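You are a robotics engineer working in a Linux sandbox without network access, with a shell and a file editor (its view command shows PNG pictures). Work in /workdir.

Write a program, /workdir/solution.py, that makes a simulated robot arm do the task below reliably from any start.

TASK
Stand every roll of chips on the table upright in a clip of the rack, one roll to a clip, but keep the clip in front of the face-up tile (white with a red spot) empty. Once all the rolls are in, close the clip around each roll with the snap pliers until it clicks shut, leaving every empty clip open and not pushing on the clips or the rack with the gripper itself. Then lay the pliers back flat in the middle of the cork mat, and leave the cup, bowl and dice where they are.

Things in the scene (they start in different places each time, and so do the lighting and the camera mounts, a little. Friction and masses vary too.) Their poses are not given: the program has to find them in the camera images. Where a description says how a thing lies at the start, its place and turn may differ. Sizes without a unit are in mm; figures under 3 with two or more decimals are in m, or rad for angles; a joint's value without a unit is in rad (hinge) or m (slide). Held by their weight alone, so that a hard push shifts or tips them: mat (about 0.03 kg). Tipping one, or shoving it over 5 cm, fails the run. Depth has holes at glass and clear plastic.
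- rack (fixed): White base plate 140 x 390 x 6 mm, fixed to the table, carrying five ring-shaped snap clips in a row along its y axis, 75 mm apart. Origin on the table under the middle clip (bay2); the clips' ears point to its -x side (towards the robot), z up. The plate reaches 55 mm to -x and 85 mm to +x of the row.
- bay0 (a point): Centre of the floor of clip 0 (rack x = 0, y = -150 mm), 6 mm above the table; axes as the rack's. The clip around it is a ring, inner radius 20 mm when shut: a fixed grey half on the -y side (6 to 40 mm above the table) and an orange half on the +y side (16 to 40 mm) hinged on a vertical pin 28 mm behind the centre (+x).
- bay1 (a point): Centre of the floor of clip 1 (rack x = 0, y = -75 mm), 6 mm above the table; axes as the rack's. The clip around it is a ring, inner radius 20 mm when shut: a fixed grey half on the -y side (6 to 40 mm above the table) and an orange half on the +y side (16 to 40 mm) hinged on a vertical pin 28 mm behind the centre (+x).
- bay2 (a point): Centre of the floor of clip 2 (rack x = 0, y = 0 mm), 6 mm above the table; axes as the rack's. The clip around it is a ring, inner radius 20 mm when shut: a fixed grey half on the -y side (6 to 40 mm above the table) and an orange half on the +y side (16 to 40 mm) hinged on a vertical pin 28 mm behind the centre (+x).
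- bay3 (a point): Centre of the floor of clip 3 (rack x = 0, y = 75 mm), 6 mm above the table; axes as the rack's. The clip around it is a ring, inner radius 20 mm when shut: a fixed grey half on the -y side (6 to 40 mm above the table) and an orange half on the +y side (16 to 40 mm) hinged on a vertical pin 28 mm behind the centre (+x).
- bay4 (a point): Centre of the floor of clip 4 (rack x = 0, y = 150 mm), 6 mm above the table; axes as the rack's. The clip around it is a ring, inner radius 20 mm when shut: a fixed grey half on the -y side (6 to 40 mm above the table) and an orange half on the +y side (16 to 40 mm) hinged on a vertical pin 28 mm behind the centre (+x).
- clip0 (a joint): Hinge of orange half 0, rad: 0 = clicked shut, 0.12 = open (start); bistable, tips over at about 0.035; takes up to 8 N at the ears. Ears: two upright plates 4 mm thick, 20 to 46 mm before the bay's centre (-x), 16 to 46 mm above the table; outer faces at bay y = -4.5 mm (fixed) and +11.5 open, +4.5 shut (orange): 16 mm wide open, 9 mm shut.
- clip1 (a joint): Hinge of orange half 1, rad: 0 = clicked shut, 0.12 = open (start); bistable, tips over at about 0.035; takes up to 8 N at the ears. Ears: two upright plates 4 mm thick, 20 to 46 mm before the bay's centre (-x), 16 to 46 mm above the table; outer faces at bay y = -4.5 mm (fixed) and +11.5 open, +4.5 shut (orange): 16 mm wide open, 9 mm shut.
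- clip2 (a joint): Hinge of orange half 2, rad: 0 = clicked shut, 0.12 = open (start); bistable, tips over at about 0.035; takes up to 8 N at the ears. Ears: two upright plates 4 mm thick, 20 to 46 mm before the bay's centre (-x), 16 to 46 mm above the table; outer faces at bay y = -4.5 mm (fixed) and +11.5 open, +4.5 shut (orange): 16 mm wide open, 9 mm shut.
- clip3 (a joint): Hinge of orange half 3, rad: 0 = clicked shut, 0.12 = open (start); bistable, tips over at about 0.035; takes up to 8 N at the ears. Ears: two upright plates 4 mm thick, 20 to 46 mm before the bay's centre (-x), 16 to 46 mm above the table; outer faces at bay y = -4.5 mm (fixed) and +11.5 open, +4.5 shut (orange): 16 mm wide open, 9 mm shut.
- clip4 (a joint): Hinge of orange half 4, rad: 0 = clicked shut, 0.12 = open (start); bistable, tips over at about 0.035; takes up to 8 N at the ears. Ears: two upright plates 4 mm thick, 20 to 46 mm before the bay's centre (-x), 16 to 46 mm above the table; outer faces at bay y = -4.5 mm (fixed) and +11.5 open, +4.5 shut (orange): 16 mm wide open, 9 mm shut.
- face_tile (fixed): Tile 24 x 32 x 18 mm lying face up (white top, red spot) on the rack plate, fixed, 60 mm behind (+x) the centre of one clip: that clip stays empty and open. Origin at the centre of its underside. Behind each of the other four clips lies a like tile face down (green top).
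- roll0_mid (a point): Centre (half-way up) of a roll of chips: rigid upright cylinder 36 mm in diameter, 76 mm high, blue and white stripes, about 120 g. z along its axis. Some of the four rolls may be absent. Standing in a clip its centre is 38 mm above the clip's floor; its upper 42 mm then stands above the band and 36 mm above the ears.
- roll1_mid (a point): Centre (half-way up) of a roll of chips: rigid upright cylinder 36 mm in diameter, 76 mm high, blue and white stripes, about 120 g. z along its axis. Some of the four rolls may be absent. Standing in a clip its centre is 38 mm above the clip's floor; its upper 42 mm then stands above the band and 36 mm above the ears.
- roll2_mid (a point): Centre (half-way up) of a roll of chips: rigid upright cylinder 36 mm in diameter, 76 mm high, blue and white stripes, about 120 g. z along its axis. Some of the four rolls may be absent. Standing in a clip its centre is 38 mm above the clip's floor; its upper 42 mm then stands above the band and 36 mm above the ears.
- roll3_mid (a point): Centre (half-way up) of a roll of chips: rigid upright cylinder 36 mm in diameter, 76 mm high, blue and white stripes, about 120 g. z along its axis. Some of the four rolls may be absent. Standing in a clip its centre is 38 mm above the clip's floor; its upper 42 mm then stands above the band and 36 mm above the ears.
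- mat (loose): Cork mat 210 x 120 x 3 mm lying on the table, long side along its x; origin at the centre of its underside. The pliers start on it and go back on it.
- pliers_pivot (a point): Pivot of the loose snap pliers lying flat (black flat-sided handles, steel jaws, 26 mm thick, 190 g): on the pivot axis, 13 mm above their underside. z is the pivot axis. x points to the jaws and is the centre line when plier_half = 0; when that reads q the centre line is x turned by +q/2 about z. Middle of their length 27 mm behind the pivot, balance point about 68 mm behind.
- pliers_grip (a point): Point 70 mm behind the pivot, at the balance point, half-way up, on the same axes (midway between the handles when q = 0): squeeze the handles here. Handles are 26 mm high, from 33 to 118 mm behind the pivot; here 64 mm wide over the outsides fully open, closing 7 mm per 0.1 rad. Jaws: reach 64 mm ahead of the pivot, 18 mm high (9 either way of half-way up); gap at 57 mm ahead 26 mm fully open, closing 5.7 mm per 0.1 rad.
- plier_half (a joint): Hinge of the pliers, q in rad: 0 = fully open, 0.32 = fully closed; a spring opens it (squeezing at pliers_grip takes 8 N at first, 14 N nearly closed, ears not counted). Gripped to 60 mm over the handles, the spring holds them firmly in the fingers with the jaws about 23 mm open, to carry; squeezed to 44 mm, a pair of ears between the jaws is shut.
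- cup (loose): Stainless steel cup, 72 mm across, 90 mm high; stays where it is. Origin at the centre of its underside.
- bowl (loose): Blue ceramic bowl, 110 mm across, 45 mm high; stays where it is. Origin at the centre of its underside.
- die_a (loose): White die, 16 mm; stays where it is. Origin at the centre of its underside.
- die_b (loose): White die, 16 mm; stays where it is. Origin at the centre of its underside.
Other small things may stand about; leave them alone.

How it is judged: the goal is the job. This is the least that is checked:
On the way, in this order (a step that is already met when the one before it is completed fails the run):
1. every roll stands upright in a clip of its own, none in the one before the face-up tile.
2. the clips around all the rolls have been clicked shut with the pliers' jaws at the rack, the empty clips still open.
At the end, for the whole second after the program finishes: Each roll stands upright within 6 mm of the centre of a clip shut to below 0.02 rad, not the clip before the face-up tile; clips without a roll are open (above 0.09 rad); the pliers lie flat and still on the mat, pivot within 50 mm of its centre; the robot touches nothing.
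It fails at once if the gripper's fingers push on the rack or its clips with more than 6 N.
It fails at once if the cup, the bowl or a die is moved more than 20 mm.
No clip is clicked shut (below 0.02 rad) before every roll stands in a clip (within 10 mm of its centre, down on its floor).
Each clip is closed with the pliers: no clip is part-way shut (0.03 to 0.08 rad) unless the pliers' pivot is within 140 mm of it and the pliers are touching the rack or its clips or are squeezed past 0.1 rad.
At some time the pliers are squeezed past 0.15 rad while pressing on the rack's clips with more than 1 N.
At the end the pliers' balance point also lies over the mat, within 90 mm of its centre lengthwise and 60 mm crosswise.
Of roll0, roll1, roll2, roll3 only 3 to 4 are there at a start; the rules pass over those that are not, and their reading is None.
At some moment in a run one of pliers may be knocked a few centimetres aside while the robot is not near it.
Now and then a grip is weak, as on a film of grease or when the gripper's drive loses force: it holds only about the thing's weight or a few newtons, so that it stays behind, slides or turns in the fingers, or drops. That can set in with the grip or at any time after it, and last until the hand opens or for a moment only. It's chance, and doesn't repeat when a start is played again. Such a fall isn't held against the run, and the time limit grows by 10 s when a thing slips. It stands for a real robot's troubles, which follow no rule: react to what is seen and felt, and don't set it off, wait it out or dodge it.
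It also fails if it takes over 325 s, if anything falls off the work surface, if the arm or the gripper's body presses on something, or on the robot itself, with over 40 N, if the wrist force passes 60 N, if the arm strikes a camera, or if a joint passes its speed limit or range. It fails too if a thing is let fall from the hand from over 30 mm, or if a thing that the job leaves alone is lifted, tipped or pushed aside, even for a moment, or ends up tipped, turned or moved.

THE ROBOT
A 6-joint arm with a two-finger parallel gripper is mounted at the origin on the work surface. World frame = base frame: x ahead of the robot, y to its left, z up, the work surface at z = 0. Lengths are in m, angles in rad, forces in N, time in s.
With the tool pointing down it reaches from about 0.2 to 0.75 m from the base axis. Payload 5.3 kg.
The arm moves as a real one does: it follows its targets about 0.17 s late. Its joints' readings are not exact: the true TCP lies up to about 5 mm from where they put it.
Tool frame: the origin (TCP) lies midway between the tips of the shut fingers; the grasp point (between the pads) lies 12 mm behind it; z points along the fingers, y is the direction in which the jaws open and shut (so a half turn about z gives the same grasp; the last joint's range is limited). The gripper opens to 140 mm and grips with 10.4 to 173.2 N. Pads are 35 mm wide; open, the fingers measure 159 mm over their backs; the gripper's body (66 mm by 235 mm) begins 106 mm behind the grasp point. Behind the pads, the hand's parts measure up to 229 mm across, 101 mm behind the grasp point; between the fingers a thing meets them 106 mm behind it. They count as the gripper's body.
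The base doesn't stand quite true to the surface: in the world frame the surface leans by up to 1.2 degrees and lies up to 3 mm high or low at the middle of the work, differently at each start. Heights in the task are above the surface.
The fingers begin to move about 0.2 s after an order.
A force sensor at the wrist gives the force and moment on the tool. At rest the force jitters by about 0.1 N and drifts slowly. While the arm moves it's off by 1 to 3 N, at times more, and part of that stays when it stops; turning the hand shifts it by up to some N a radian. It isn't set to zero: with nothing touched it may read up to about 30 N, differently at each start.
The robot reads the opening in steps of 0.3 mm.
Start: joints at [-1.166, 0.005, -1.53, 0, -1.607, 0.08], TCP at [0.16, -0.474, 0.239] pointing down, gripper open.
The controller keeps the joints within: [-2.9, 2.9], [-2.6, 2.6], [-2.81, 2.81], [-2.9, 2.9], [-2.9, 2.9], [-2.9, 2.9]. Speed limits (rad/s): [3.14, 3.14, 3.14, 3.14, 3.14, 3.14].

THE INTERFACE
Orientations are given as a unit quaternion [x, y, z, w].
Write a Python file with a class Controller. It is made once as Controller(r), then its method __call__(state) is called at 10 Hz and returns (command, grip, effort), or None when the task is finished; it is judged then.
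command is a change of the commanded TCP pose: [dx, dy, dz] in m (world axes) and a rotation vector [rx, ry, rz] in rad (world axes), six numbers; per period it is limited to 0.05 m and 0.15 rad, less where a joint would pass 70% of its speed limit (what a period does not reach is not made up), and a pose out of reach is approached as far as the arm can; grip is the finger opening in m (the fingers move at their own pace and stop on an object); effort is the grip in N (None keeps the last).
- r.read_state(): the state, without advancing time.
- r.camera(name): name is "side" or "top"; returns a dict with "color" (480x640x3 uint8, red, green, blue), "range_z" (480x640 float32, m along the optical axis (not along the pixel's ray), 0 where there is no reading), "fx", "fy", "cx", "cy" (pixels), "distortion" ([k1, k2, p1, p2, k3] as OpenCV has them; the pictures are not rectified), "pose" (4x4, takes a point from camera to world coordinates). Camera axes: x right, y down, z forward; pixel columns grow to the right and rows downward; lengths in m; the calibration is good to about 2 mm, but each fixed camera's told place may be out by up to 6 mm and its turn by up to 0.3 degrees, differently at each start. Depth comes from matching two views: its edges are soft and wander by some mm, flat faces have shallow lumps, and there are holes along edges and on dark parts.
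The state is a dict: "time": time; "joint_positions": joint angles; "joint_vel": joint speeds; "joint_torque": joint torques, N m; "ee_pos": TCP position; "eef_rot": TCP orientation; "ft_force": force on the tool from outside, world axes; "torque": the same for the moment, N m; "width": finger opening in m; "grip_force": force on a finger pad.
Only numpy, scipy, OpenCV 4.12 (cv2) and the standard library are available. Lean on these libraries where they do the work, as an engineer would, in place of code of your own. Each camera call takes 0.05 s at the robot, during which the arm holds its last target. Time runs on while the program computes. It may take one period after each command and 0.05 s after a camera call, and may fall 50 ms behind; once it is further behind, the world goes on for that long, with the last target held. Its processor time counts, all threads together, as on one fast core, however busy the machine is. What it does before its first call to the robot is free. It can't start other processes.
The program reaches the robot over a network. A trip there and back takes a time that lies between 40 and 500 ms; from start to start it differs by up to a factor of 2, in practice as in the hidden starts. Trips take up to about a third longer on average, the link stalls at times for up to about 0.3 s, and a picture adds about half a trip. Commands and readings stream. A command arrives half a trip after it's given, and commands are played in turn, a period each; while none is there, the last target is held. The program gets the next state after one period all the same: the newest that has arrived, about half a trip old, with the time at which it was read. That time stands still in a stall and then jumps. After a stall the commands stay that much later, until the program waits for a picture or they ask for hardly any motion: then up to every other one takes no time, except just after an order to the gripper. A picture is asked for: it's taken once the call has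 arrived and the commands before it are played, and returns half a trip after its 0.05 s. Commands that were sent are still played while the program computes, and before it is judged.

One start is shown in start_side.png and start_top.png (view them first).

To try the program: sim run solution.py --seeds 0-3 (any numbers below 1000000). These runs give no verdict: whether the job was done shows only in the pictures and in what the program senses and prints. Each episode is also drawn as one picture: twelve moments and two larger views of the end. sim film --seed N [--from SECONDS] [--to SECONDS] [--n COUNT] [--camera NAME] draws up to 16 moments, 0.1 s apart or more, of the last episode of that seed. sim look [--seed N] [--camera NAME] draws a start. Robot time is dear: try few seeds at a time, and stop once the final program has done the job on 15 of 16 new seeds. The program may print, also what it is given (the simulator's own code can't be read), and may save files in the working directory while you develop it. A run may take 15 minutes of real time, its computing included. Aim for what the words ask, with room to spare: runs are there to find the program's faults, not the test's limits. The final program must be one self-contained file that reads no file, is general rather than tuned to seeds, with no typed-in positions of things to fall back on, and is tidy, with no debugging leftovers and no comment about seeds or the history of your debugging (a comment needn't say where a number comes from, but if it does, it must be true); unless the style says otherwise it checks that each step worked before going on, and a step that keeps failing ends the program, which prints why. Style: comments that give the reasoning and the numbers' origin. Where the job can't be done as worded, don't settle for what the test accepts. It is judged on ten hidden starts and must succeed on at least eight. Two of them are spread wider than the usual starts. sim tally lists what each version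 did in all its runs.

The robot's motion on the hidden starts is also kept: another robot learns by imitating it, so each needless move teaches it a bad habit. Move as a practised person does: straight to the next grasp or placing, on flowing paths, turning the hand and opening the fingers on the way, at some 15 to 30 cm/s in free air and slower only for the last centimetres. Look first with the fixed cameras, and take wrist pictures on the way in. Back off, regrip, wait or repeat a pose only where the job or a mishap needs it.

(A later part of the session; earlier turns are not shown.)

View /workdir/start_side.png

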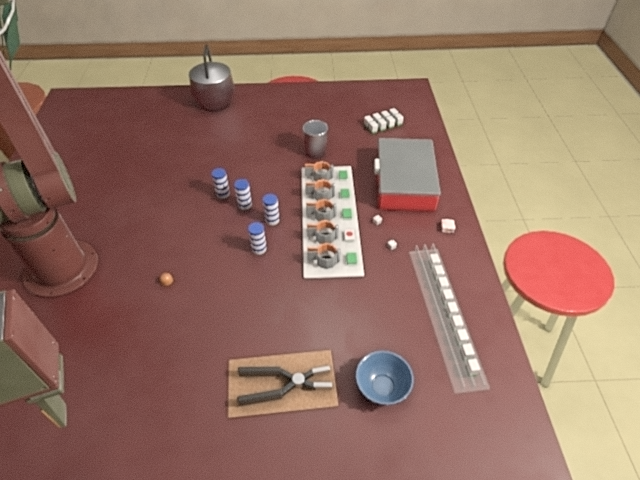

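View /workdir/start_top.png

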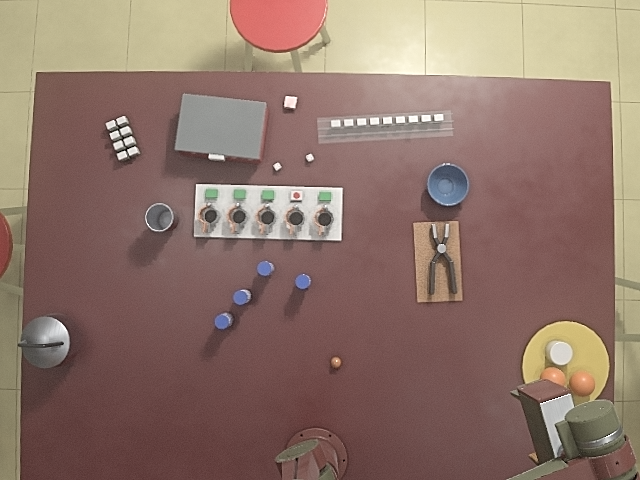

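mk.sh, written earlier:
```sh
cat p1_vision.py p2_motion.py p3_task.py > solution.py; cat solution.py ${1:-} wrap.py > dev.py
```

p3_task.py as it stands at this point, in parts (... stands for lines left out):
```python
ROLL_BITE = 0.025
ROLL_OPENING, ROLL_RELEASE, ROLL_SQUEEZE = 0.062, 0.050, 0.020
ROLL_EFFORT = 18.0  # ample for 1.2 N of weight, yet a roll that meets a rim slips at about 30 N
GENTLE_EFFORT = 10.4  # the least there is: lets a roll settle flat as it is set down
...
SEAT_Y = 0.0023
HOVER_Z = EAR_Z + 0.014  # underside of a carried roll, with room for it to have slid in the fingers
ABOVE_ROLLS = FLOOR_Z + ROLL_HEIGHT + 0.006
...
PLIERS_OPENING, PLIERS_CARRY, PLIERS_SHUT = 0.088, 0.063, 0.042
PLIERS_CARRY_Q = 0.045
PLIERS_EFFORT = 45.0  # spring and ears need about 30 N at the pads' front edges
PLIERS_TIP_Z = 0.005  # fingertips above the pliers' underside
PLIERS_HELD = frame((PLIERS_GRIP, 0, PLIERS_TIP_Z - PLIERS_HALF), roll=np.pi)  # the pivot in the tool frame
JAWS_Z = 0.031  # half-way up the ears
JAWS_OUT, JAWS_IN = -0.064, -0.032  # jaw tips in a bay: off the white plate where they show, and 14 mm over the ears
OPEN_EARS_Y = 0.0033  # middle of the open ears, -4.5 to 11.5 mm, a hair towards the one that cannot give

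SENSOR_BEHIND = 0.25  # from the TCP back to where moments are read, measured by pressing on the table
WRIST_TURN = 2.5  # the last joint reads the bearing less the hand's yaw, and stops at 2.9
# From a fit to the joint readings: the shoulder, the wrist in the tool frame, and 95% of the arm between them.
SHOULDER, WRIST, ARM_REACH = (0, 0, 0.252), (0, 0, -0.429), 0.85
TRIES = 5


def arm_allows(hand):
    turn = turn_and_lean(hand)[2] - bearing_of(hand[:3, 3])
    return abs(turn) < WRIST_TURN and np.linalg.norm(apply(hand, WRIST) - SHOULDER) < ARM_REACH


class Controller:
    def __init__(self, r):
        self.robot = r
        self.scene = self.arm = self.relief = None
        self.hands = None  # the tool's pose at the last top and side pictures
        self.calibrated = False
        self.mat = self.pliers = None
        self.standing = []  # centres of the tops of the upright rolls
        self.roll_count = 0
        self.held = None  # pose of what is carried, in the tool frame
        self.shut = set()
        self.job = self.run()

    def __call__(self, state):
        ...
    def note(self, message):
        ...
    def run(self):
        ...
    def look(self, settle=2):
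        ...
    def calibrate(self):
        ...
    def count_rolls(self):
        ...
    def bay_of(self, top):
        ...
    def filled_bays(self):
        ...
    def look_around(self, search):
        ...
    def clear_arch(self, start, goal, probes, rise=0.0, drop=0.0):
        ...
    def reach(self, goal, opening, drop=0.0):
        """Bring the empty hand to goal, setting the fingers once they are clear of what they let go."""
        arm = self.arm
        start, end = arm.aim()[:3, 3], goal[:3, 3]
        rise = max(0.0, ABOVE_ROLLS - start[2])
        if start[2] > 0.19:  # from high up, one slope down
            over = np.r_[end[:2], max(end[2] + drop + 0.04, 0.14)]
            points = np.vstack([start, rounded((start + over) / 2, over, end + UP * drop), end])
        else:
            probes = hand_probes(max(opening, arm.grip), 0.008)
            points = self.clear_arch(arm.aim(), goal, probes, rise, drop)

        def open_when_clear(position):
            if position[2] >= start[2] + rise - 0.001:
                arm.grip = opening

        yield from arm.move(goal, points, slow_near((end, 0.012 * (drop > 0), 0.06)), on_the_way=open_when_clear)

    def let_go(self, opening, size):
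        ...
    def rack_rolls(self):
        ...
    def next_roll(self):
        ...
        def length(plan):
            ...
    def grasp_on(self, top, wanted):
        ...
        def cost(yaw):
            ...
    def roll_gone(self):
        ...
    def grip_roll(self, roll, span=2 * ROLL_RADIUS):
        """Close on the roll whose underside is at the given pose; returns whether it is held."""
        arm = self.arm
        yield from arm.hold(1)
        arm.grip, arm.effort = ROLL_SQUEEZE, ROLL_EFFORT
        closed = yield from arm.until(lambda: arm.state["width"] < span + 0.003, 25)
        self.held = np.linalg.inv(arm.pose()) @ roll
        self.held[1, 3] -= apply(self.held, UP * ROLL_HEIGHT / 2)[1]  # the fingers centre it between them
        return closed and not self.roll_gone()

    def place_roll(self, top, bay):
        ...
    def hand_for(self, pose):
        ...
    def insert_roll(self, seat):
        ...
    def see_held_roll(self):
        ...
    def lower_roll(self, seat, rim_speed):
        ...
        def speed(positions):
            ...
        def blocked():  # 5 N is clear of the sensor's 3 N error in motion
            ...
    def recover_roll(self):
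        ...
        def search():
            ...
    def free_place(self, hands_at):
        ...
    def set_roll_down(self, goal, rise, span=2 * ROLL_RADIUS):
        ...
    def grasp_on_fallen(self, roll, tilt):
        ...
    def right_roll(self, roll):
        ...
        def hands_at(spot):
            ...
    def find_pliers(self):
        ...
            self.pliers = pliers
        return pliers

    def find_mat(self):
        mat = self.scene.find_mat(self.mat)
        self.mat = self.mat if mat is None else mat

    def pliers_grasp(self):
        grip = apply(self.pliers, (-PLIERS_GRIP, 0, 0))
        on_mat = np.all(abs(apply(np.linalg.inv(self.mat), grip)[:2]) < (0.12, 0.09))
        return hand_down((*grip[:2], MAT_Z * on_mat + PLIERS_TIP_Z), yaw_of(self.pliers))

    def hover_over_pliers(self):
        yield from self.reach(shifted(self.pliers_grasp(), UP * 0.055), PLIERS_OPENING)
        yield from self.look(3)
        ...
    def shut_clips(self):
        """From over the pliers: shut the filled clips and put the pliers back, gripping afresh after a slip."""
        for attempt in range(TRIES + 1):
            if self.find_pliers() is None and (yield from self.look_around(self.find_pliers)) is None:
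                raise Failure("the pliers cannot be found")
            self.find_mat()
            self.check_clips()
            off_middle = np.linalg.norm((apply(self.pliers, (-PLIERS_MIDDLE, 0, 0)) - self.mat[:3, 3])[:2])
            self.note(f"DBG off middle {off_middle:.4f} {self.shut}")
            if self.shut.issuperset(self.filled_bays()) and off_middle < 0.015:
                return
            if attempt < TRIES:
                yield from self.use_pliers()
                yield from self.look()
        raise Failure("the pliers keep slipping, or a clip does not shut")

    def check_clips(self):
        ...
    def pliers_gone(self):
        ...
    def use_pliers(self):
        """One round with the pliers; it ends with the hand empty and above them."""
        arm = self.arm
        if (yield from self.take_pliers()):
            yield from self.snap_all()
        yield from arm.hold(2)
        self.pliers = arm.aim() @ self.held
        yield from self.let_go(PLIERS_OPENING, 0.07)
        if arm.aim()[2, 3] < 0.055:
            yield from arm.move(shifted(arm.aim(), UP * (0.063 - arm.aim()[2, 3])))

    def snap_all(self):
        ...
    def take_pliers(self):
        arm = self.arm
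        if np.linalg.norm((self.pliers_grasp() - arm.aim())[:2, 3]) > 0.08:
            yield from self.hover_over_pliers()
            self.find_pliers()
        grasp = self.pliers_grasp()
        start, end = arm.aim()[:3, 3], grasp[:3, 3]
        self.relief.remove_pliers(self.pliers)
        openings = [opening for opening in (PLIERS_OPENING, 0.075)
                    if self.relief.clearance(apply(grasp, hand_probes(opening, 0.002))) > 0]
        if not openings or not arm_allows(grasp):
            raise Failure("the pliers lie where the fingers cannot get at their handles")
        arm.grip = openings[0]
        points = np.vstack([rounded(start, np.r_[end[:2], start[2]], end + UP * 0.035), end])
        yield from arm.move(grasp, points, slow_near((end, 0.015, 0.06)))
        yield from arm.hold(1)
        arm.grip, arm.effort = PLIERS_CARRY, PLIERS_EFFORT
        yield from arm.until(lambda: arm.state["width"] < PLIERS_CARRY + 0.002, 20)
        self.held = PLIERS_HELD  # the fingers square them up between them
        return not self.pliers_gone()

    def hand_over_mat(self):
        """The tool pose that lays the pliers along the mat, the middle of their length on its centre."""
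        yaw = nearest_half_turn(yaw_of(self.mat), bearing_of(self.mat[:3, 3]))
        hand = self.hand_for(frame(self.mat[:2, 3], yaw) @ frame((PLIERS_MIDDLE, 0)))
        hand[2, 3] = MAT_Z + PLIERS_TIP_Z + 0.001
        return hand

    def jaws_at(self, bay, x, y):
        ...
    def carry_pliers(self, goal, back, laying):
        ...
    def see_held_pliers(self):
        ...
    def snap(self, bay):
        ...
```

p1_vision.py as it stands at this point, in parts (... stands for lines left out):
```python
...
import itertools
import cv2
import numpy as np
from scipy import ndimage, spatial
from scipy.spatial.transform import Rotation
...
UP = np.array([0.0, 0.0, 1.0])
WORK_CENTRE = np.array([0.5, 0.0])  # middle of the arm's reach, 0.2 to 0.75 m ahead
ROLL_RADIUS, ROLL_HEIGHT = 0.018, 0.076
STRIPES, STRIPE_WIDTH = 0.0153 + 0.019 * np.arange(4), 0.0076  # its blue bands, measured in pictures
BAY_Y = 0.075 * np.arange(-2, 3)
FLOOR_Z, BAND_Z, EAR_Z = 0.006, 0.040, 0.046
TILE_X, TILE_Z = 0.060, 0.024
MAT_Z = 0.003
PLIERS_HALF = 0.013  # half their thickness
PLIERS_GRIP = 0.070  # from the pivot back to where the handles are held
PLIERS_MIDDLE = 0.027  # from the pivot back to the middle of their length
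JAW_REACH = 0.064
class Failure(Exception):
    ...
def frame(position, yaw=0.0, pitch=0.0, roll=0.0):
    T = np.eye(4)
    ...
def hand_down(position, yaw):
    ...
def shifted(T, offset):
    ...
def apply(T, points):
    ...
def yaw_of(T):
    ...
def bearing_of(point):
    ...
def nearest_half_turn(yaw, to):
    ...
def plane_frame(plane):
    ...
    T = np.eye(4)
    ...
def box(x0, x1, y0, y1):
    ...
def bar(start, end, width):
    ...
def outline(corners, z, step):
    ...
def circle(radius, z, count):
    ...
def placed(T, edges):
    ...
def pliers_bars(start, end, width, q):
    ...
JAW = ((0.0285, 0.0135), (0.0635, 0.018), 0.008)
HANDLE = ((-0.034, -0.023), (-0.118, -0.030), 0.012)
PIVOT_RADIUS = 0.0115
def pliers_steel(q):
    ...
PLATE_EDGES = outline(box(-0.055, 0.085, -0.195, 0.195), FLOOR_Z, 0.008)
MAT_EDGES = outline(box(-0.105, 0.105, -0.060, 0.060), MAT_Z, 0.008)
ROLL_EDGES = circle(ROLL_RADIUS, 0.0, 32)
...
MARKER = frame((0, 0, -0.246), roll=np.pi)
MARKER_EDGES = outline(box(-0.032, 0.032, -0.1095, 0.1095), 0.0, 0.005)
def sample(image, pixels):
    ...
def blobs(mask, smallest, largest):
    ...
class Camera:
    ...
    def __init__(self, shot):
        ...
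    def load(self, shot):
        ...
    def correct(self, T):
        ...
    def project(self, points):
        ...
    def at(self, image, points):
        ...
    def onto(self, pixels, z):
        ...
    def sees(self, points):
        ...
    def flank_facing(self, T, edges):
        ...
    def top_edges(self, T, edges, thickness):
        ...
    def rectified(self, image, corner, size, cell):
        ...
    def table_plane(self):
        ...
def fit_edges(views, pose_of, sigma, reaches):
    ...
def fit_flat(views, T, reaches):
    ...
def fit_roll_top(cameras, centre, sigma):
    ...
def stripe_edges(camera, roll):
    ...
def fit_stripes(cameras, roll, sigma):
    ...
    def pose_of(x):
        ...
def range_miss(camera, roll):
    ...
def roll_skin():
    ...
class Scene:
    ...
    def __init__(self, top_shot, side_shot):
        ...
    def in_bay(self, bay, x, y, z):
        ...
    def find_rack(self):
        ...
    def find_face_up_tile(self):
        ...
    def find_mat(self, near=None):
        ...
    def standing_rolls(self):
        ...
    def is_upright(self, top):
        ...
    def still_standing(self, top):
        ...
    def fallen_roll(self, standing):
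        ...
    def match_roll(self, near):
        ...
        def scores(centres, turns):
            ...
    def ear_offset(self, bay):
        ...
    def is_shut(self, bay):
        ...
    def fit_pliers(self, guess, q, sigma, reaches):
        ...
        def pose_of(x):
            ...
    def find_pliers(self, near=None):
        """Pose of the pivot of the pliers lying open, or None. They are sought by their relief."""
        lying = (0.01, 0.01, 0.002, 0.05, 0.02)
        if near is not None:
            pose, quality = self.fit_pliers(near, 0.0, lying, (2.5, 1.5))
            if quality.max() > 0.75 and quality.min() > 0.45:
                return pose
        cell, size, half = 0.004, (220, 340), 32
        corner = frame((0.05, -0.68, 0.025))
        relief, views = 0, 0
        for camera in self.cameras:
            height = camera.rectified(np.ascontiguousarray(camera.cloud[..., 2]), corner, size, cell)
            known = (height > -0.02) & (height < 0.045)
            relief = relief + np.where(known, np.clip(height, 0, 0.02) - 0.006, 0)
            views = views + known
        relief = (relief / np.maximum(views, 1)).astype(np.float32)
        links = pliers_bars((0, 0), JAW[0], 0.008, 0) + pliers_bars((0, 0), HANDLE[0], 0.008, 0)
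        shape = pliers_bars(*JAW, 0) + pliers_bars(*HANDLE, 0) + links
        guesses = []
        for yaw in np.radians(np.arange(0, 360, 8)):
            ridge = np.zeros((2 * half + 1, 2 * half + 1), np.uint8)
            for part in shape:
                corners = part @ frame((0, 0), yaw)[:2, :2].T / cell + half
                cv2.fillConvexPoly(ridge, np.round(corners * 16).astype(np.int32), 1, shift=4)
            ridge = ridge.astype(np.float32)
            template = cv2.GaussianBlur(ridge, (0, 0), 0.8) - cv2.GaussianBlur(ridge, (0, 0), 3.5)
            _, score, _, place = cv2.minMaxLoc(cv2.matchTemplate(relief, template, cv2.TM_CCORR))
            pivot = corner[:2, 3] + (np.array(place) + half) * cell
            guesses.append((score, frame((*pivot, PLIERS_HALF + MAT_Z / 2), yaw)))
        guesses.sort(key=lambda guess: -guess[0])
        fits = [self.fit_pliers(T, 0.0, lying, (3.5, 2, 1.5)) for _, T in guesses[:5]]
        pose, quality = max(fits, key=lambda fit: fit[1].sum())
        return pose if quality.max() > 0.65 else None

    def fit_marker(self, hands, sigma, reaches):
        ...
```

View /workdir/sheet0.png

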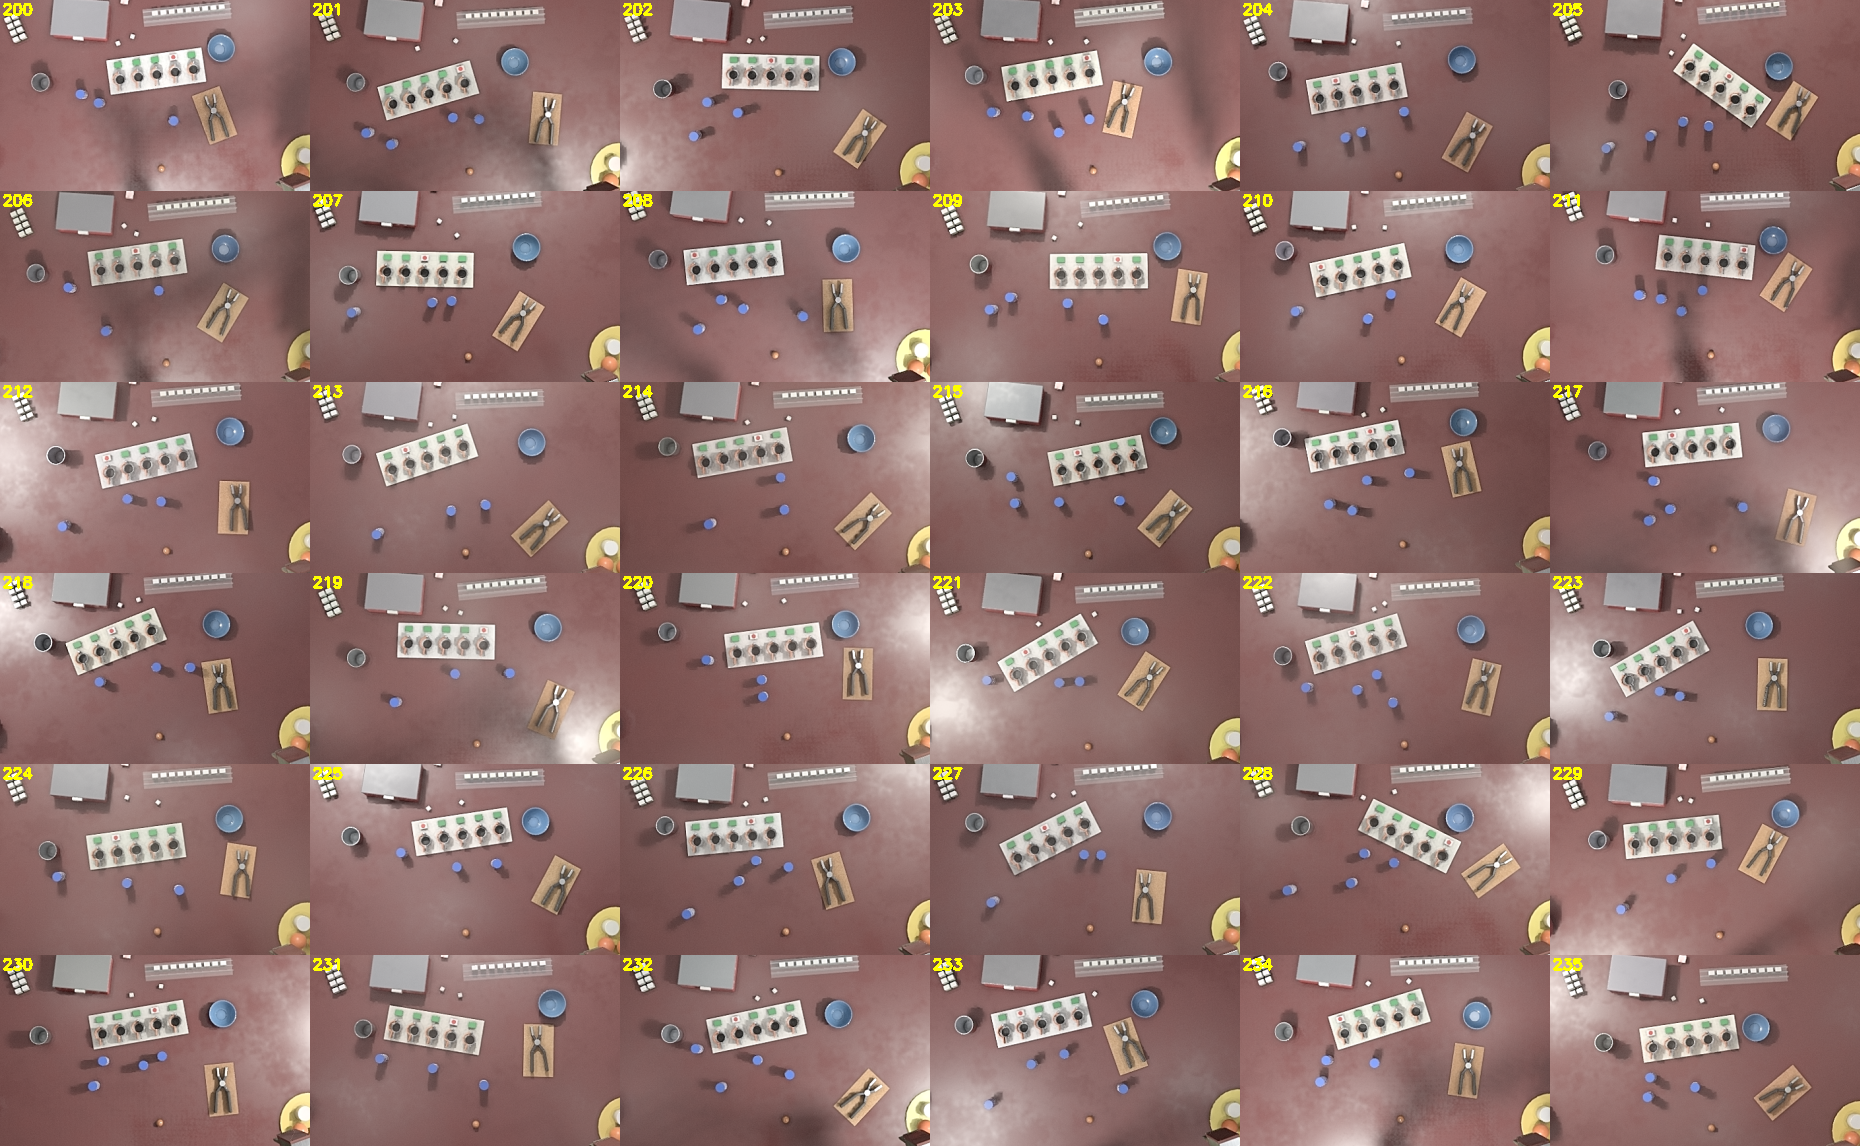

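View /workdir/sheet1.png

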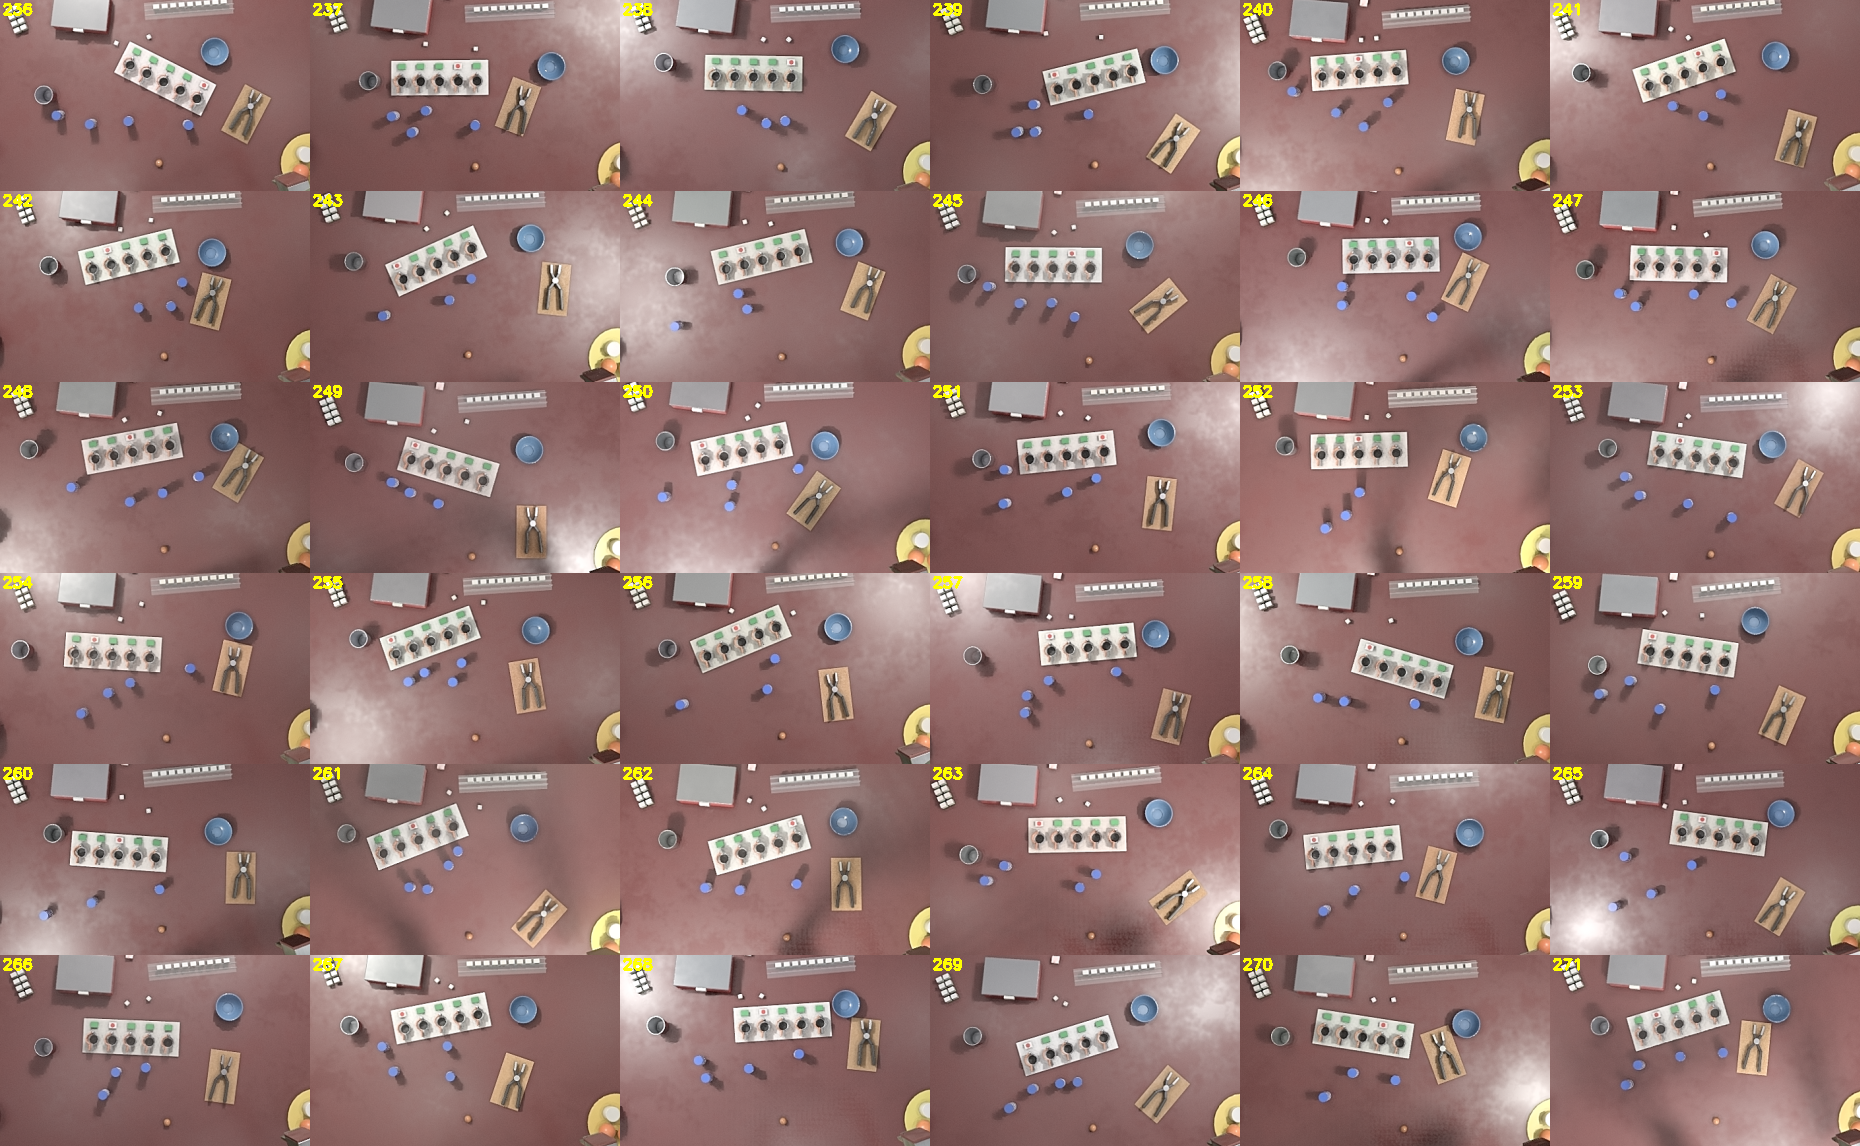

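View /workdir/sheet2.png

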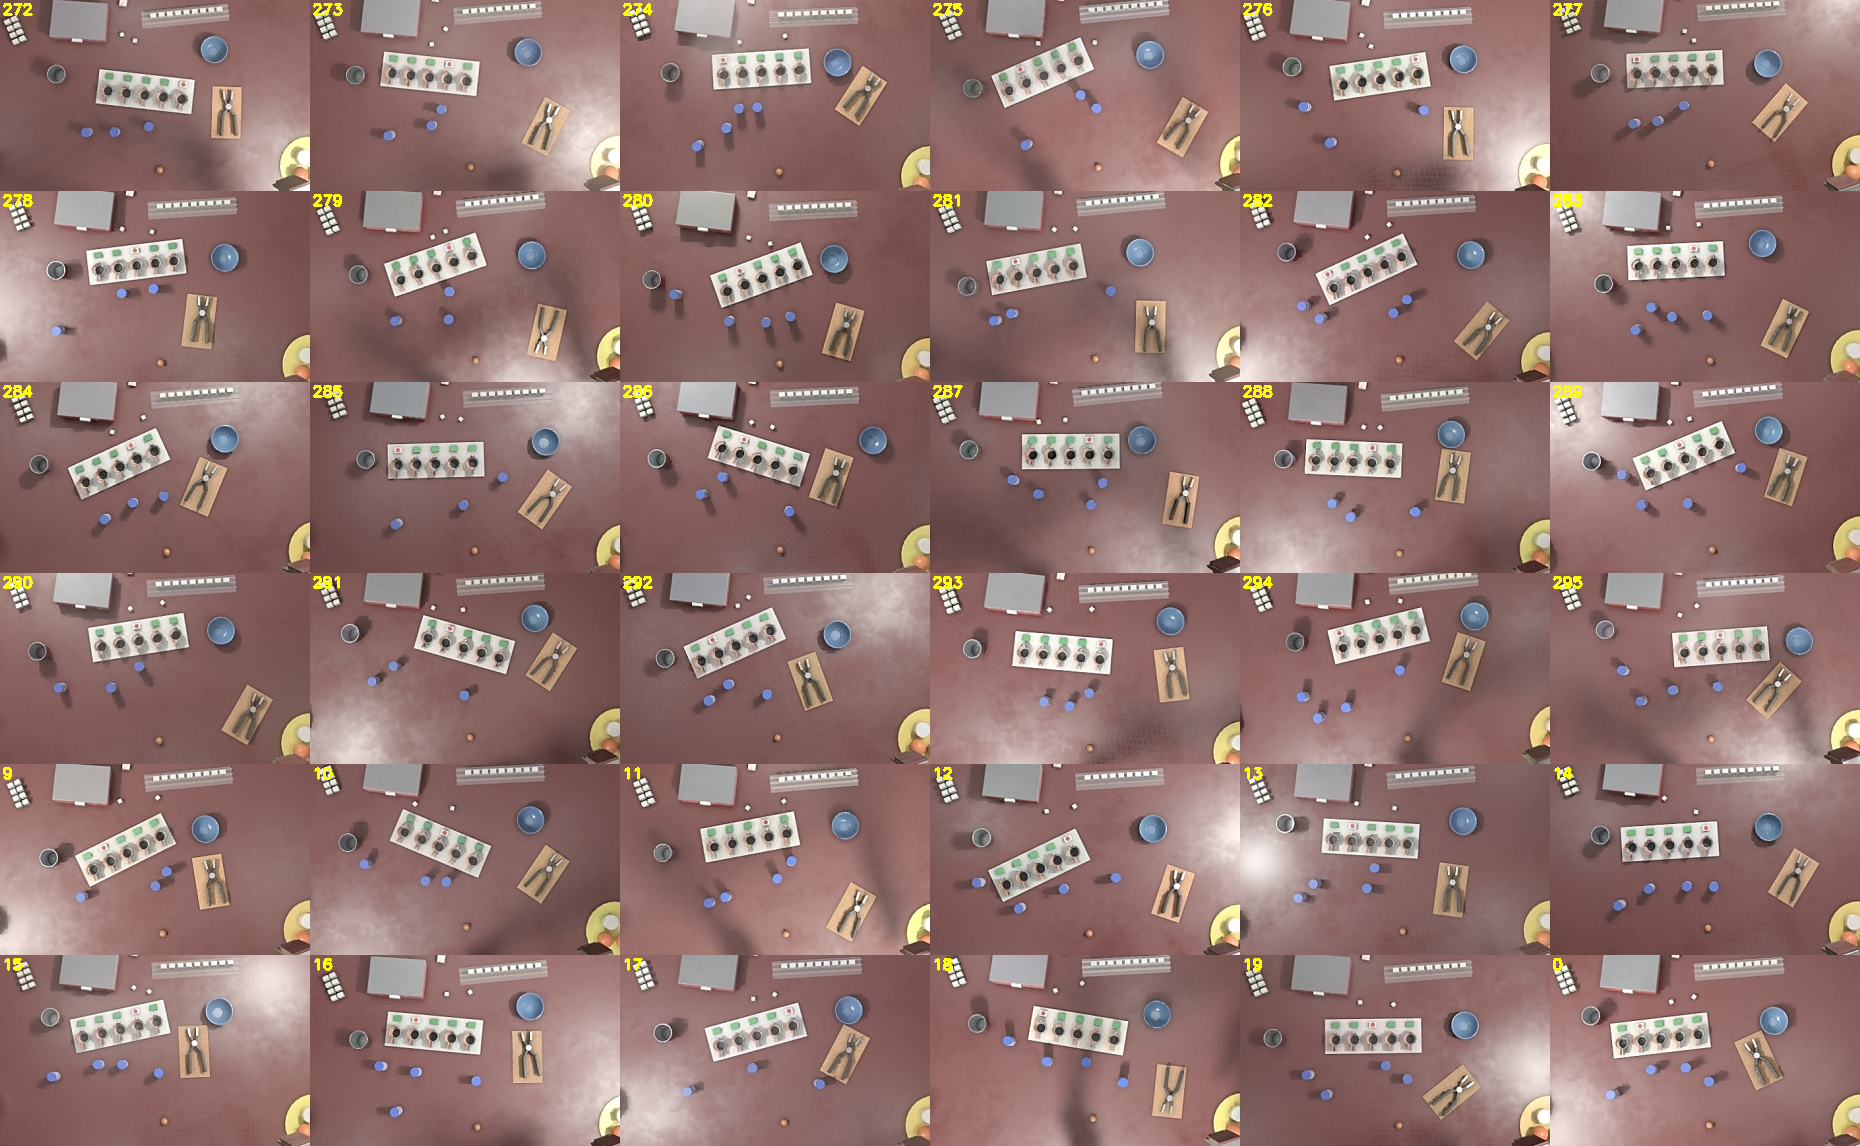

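```bash
cd /workdir && cp p3_task.py p3_old.txt && python3 - <<'E'
import re
s=open('p3_task.py').read()
s=''.join(l for l in s.splitlines(True) if 'DBG' not in l)
def rep(a,b):
    global s
    assert s.count(a)==1,a
    s=s.replace(a,b)
rep('''        arm = self.arm
        force = arm.force()
        out, lined_up''','''        arm = self.arm
        out, lined_up''')
rep('''WRIST_TURN = 2.5  # the last joint reads the bearing less the hand's yaw, and stops at 2.9
''','''# The last joint stops at 2.9. It reads the bearing less the hand's yaw, to 0.1 with the hand pointing down;
# the smaller limit also serves a leaning hand.
WRIST_TURN, WRIST_TURN_DOWN = 2.5, 2.72
''')
rep('''def arm_allows(hand):
    turn = turn_and_lean(hand)[2] - bearing_of(hand[:3, 3])
    return abs(turn) < WRIST_TURN and''','''def arm_allows(hand, most_turn=WRIST_TURN):
    turn = turn_and_lean(hand)[2] - bearing_of(hand[:3, 3])
    return abs(turn) < most_turn and''')
rep('''        self.shut = set()
''','''        self.backwards = False  # whether the pliers are held with their jaws behind the hand
        self.shut = set()
''')
rep('''    def pliers_grasp(self):
''','''    def pliers_grasp(self):
        """The tool pose at their handles; turned backwards if they point too squarely at the robot for the wrist."""
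''')
rep('''        return hand_down((*grip[:2], MAT_Z * on_mat + PLIERS_TIP_Z), yaw_of(self.pliers))
''','''        hand = hand_down((*grip[:2], MAT_Z * on_mat + PLIERS_TIP_Z), yaw_of(self.pliers))
        return hand if arm_allows(hand, WRIST_TURN_DOWN) else hand @ HALF_TURN
''')
rep('''JAWS_Z = ''','''HALF_TURN = frame((0, 0), np.pi)
JAWS_Z = ''')
rep('''                yield from self.use_pliers()
                yield from self.look()
''','''                yield from self.use_pliers()
''')
rep('''        """One round with the pliers; it ends with the hand empty and above them."""
        arm = self.arm
        if (yield from self.take_pliers()):
            yield from self.snap_all()
        yield from arm.hold(2)
        self.pliers = arm.aim() @ self.held
        yield from self.let_go(PLIERS_OPENING, 0.07)
        if arm.aim()[2, 3] < 0.055:
            yield from arm.move(shifted(arm.aim(), UP * (0.063 - arm.aim()[2, 3])))
''','''        """One round with the pliers; it ends with a look, the hand empty and above them."""
        arm = self.arm
        if not (yield from self.take_pliers()):
            self.note("the fingers missed the pliers")
        elif self.backwards:  # held so, the wrist could not point them at the rack
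            self.note("the pliers face the robot and are turned round on the mat")
            yield from self.carry_pliers(self.hand_over_mat(), None, laying=True)
        else:
            yield from self.snap_all()
        yield from arm.hold(2)
        self.pliers = arm.aim() @ self.held
        yield from self.let_go(PLIERS_OPENING, 0.07)
        if self.backwards:
            yield from self.hover_over_pliers()
            return
        if arm.aim()[2, 3] < 0.055:
            yield from arm.move(shifted(arm.aim(), UP * (0.063 - arm.aim()[2, 3])))
        yield from self.look()
''')
rep('''        if np.linalg.norm((self.pliers_grasp() - arm.aim())[:2, 3]) > 0.08:
''','''        apart = np.linalg.inv(arm.aim()) @ self.pliers_grasp()
        if np.linalg.norm(apart[:2, 3]) > 0.08 or abs(yaw_of(apart)) > 0.8:  # too far off to go straight down
''')
rep('''        if not openings or not arm_allows(grasp):''','''        if not openings or not arm_allows(grasp, WRIST_TURN_DOWN):''')
rep('''        self.held = PLIERS_HELD  # the fingers square them up between them
''','''        self.backwards = grasp[:3, 0] @ self.pliers[:3, 0] < 0
        self.held = HALF_TURN @ PLIERS_HELD if self.backwards else PLIERS_HELD  # the fingers square them up
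''')
rep('''        yaw = nearest_half_turn(yaw_of(self.mat), bearing_of(self.mat[:3, 3]))
        hand = self.hand_for(frame(self.mat[:2, 3], yaw) @''','''        bearing = bearing_of(self.mat[:3, 3])
        turn = nearest_half_turn(yaw_of(self.mat), bearing) - bearing
        if self.backwards:  # as nearly along it as the wrist goes
            turn = np.copysign(max(abs(turn), np.pi - WRIST_TURN), turn)
        hand = self.hand_for(frame(self.mat[:2, 3], bearing + turn) @''')
open('p3_task.py','w').write(s)
s=open('p1_vision.py').read()
rep('''        return pose if quality.max() > 0.65 else None''','''        # One clear view or two fair ones; other things were seen to score 0.6 in one and 0.9 in both together.
        return pose if quality.max() > 0.65 or quality.sum() > 1.05 else None''')
open('p1_vision.py','w').write(s)
E
sh mk.sh; sim run dev.py --seeds 18,279 2>&1 | cut -c1-200
```

```text
seed 18: ran (68.25 s, 0.76 s of it while the program computed)
  peaks (forces smoothed over 0.04 s; joint_speed as a share of its limit): {'wrist_N': 38.32, 'joint_speed': 0.37}
  printed:
       0.6 s  4 rolls; clip 4 stays empty
       9.8 s  a roll stands in clip 1
      16.5 s  a roll stands in clip 3
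      23.9 s  a roll stands in clip 2
       FORCE 30.0 [-5.  3. 23.] [ 0.572 -0.119  0.065] [-0.  0. -1.] 0.036
      30.3 s  a roll stands in clip 0
      35.2 s  the pliers face the robot and are turned round on the mat
      49.9 s  clip 0 is squeezed shut
      53.7 s  clip 1 is squeezed shut
      57.6 s  clip 2 is squeezed shut
      61.6 s  clip 3 is squeezed shut
    Done.
    saved 47926
seed 279: ran (53.23 s, 0.54 s of it while the program computed)
  peaks (forces smoothed over 0.04 s; joint_speed as a share of its limit): {'wrist_N': 11.87, 'joint_speed': 0.3}
  printed:
       0.8 s  3 rolls; clip 1 stays empty
      10.9 s  a roll stands in clip 4
      17.8 s  a roll stands in clip 3
      24.5 s  a roll stands in clip 2
      38.1 s  clip 2 is squeezed shut
      42.2 s  clip 3 is squeezed shut
      46.5 s  clip 4 is squeezed shut
    Done.
    saved 52428
seed 18 drawn, picture: /workdir/pics/film_89_18.png
seed 279 drawn, picture: /workdir/pics/film_89_279.png
2 run
```

View /workdir/pics/film_89_18.png

```bash
cd /workdir && cat tl.py; python3 tl.py 47926 26.5 31.5
```

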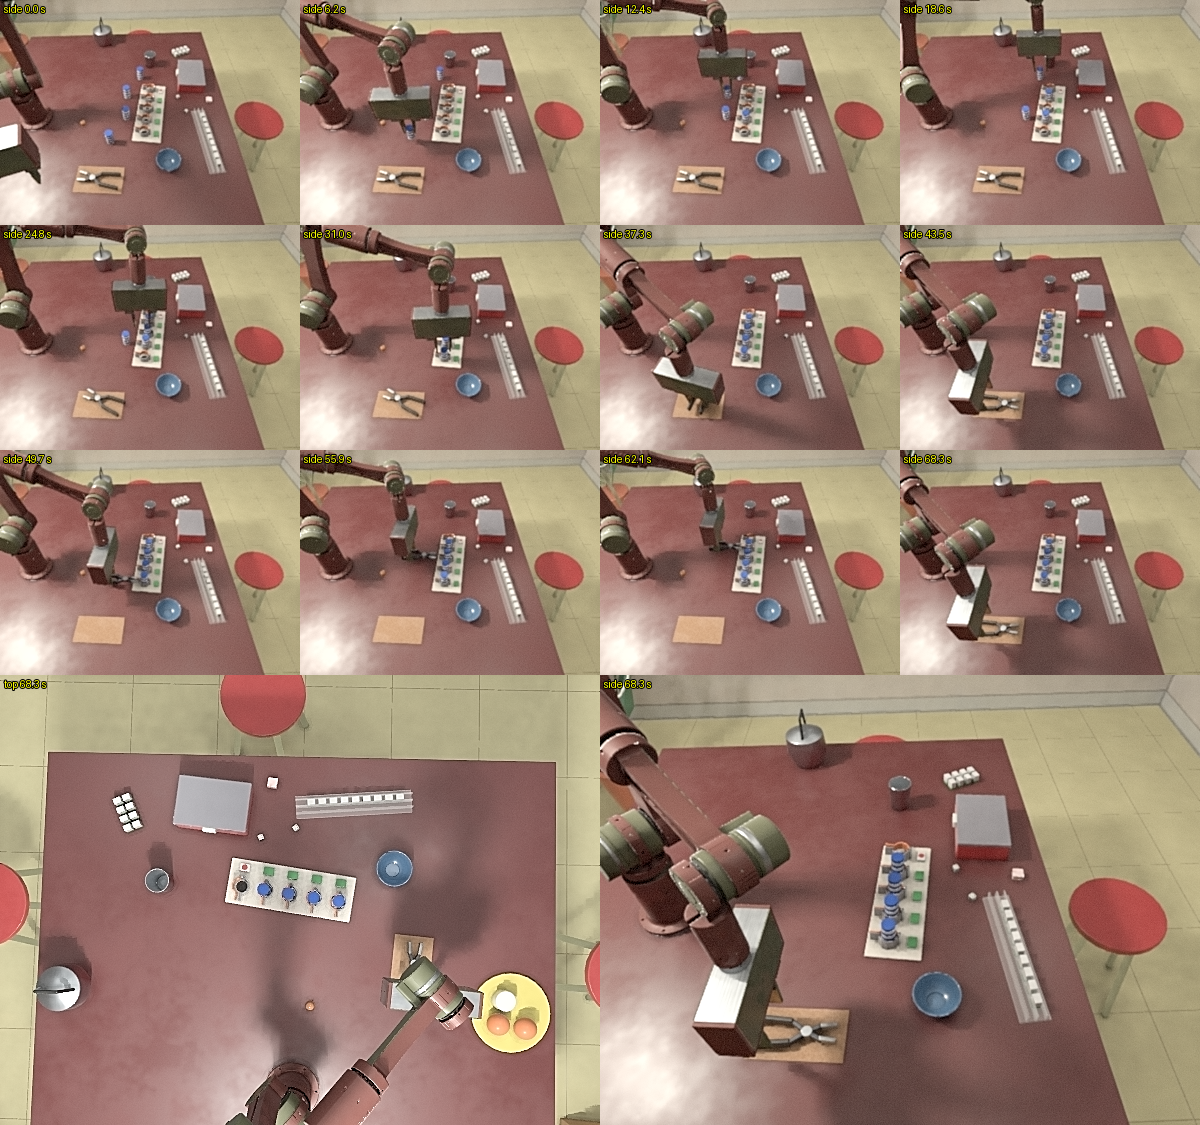

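```text
from rp import *
r=Run(sys.argv[1]);a,b=map(float,sys.argv[2:4])
for i,l in enumerate(r.log):
    s=l[0]
    if a<=s['time']<=b:
        print(i,f"{s['time']:.2f}",l[4],l[1][:3,3]*1000,l[2][:3,3]*1000,f"g{l[3]*1000:.0f} w{s['width']*1000:.1f} f{s['grip_force']:.1f}",s['ft_force'].round(1),f"{abs(s['joint_vel']).max():.3f}",*[n[2] for n in r.notes if n[0]==i])
232 26.55 10 [495.04 -26.84 102.92] [481.91 -11.1   51.61] g20 w35.5 f18.0 [ -9.6 -15.7   3.5] 0.001
233 26.61 10 [510.57 -45.01 109.87] [481.4  -11.14  51.7 ] g20 w35.5 f18.0 [ -8.2 -16.1  -0.7] 0.107
234 26.75 10 [528.53 -66.01 111.65] [478.7  -11.83  62.83] g20 w35.5 f18.0 [ -9.9 -15.6  -0.9] 0.293
235 26.83 10 [545.46 -85.83 111.65] [482.25 -14.14  76.33] g20 w35.5 f18.0 [ -9.9 -14.3  -0. ] 0.333
236 26.94 10 [ 558.98 -101.64  111.65] [492.02 -22.65  94.95] g20 w35.5 f18.0 [-10.1 -14.3   2.2] 0.445
237 27.04 10 [ 567.99 -112.18  111.65] [505.53 -36.72 107.04] g20 w35.5 f18.0 [-10.8 -14.5   1.5] 0.507
238 27.11 10 [ 572.5  -117.45  111.65] [515.95 -48.68 111.46] g20 w35.5 f18.0 [ -9.8 -15.3   1.2] 0.532
239 27.25 10 [ 573.63 -118.78  111.65] [538.9  -76.08 115.03] g20 w35.5 f18.0 [ -9.2 -16.1  -0. ] 0.504
240 27.33 10 [ 573.63 -118.78  111.65] [550.82 -90.68 115.51] g20 w35.5 f18.0 [ -8.8 -16.4  -0.2] 0.438
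241 27.43 10 [ 573.63 -118.78  111.65] [ 561.89 -104.49  115.52] g20 w35.5 f18.0 [ -8.2 -16.8   0.4] 0.316
242 27.54 12 [ 572.77 -118.36  110.45] [ 573.59 -119.71  112.32] g20 w35.5 f18.0 [ -7.8 -17.1   0.3] 0.176
243 28.29 12 [ 572.15 -118.07  105.02] [ 573.56 -119.79  112.22] g20 w35.8 f13.6 [ -8.6 -15.6   0.3] 0.003
244 28.40 12 [ 572.11 -118.05   99.7 ] [ 573.54 -119.84  112.25] g20 w35.5 f18.2 [ -8.8 -15.9  -0.5] 0.002
245 28.52 12 [ 572.11 -118.05   97.35] [ 573.63 -119.13  112.11] g20 w35.5 f18.0 [ -9.1 -15.7   0.1] 0.008
246 28.62 12 [ 572.11 -118.05   95.61] [ 573.64 -118.99  112.09] g20 w35.5 f18.0 [ -8.6 -15.8   1.2] 0.007
247 28.70 12 [ 572.11 -118.05   93.86] [ 572.89 -118.85  109.88] g20 w35.5 f18.0 [ -9.2 -15.8   1.2] 0.109
248 28.82 12 [ 572.11 -118.05   92.11] [ 572.59 -118.68  103.96] g20 w35.5 f18.0 [ -9.  -15.6  -0.3] 0.084
249 28.90 12 [ 572.11 -118.05   90.37] [ 572.31 -118.6   100.74] g20 w35.5 f18.0 [ -9.5 -15.9   0.3] 0.062
250 28.99 12 [ 572.11 -118.05   88.62] [ 572.13 -118.6    98.17] g20 w35.5 f18.0 [ -9.2 -15.7  -0.4] 0.050
251 29.09 12 [ 572.11 -118.05   86.6 ] [ 572.05 -118.6    95.88] g20 w35.5 f18.0 [ -9.3 -15.7   0.3] 0.042
252 29.19 12 [ 572.11 -118.05   82.66] [ 572.02 -118.6    93.93] g20 w35.5 f18.0 [ -9.3 -16.1   0.1] 0.038
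253 29.32 12 [ 572.11 -118.05   76.94] [ 572.05 -118.63   91.62] g20 w35.5 f18.0 [ -9.2 -16.    0.7] 0.036
254 29.41 12 [ 572.11 -118.05   71.12] [ 572.05 -118.64   89.92] g20 w35.5 f18.0 [ -8.8 -16.    0.3] 0.038
255 29.47 12 [ 572.11 -118.05   65.3 ] [ 572.08 -118.61   88.81] g20 w35.5 f18.0 [ -9.1 -15.6   0. ] 0.044
256 29.61 12 [ 572.11 -118.05   60.78] [ 572.19 -118.69   84.43] g20 w35.5 f18.0 [ -9.  -15.7   0.8] 0.079
257 29.72 12 [ 572.11 -118.05   59.17] [ 572.11 -118.7    79.13] g20 w35.5 f18.0 [ -9.1 -15.6   0.6] 0.101
258 29.81 12 [ 572.11 -118.05   59.17] [ 572.07 -118.7    74.02] g50 w35.5 f18.0 [ -9.7 -15.6   0.4] 0.107
259 29.91 12 [ 572.11 -118.05   59.17] [ 571.97 -118.71   68.37] g50 w35.5 f18.0 [ -9.8 -16.    0.1] 0.101
260 30.00 12 [ 572.11 -118.05   59.17] [ 572.02 -118.77   64.65] g50 w35.5 f18.0 [-14.  -12.9  24. ] 0.014
261 30.10 12 [ 572.11 -118.05   59.17] [ 572.36 -118.86   64.58] g50 w35.5 f18.1 [-18.2 -13.2  35.1] 0.024
262 30.22 12 [ 572.11 -118.05   59.17] [ 573.44 -118.95   63.59] g50 w37.6 f0.0 [ -7.4 -15.4   0.6] 0.118
263 30.32 12 [ 572.11 -118.05   60.88] [ 572.54 -118.86   60.43] g50 w48.2 f0.0 [ -9.2 -15.3   0.7] 0.017 a roll stands in clip 0
264 30.41 12 [ 572.11 -118.05   67.71] [ 572.   -118.79   59.58] g50 w49.8 f0.0 [ -9.4 -15.8   1.1] 0.005
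265 30.50 12 [ 572.11 -118.05   80.14] [ 571.93 -118.79   59.43] g50 w50.1 f0.0 [ -9.1 -15.8   1.3] 0.002
266 30.62 12 [ 571.32 -119.39   92.87] [ 571.95 -118.81   59.43] g88 w50.1 f0.0 [ -9.2 -15.8   1. ] 0.002
267 30.72 12 [ 565.42 -129.41  100.36] [ 571.99 -118.8    59.43] g88 w50.1 f0.0 [ -9.1 -15.8   1.1] 0.001
268 30.82 12 [ 556.21 -145.04  104.62] [ 570.09 -118.5    60.8 ] g88 w50.1 f0.0 [ -9.7 -15.7   0.1] 0.187
269 30.91 12 [ 545.89 -162.56  106.81] [ 569.03 -118.25   68.8 ] g88 w50.1 f0.0 [ -9.1 -16.6   0.6] 0.230
270 31.01 12 [ 536.12 -179.14  107.74] [ 569.75 -118.8    82.18] g88 w51.1 f0.0 [ -8.8 -14.2   2.6] 0.201
271 31.09 12 [ 527.23 -194.22  107.99] [ 567.73 -123.79   91.96] g88 w68.6 f0.0 [ -8.5 -14.8   2.6] 0.312
272 31.21 12 [ 518.9  -208.36  108.  ] [ 561.76 -138.26  101.96] g88 w86.1 f0.0 [ -8.9 -15.4   1.2] 0.647
273 31.31 12 [ 510.9  -221.94  108.  ] [ 555.52 -154.67  108.25] g88 w87.7 f0.0 [ -9.2 -16.3   2.6] 0.899
274 31.38 12 [ 503.07 -235.23  108.  ] [ 549.41 -165.81  109.99] g88 w88.0 f0.0 [ -9.1 -16.3   1.6] 1.007
275 31.50 12 [ 495.27 -248.47  108.  ] [ 537.73 -185.88  111.3 ] g88 w88.0 f0.0 [ -9.4 -16.6   1.7] 1.110
```

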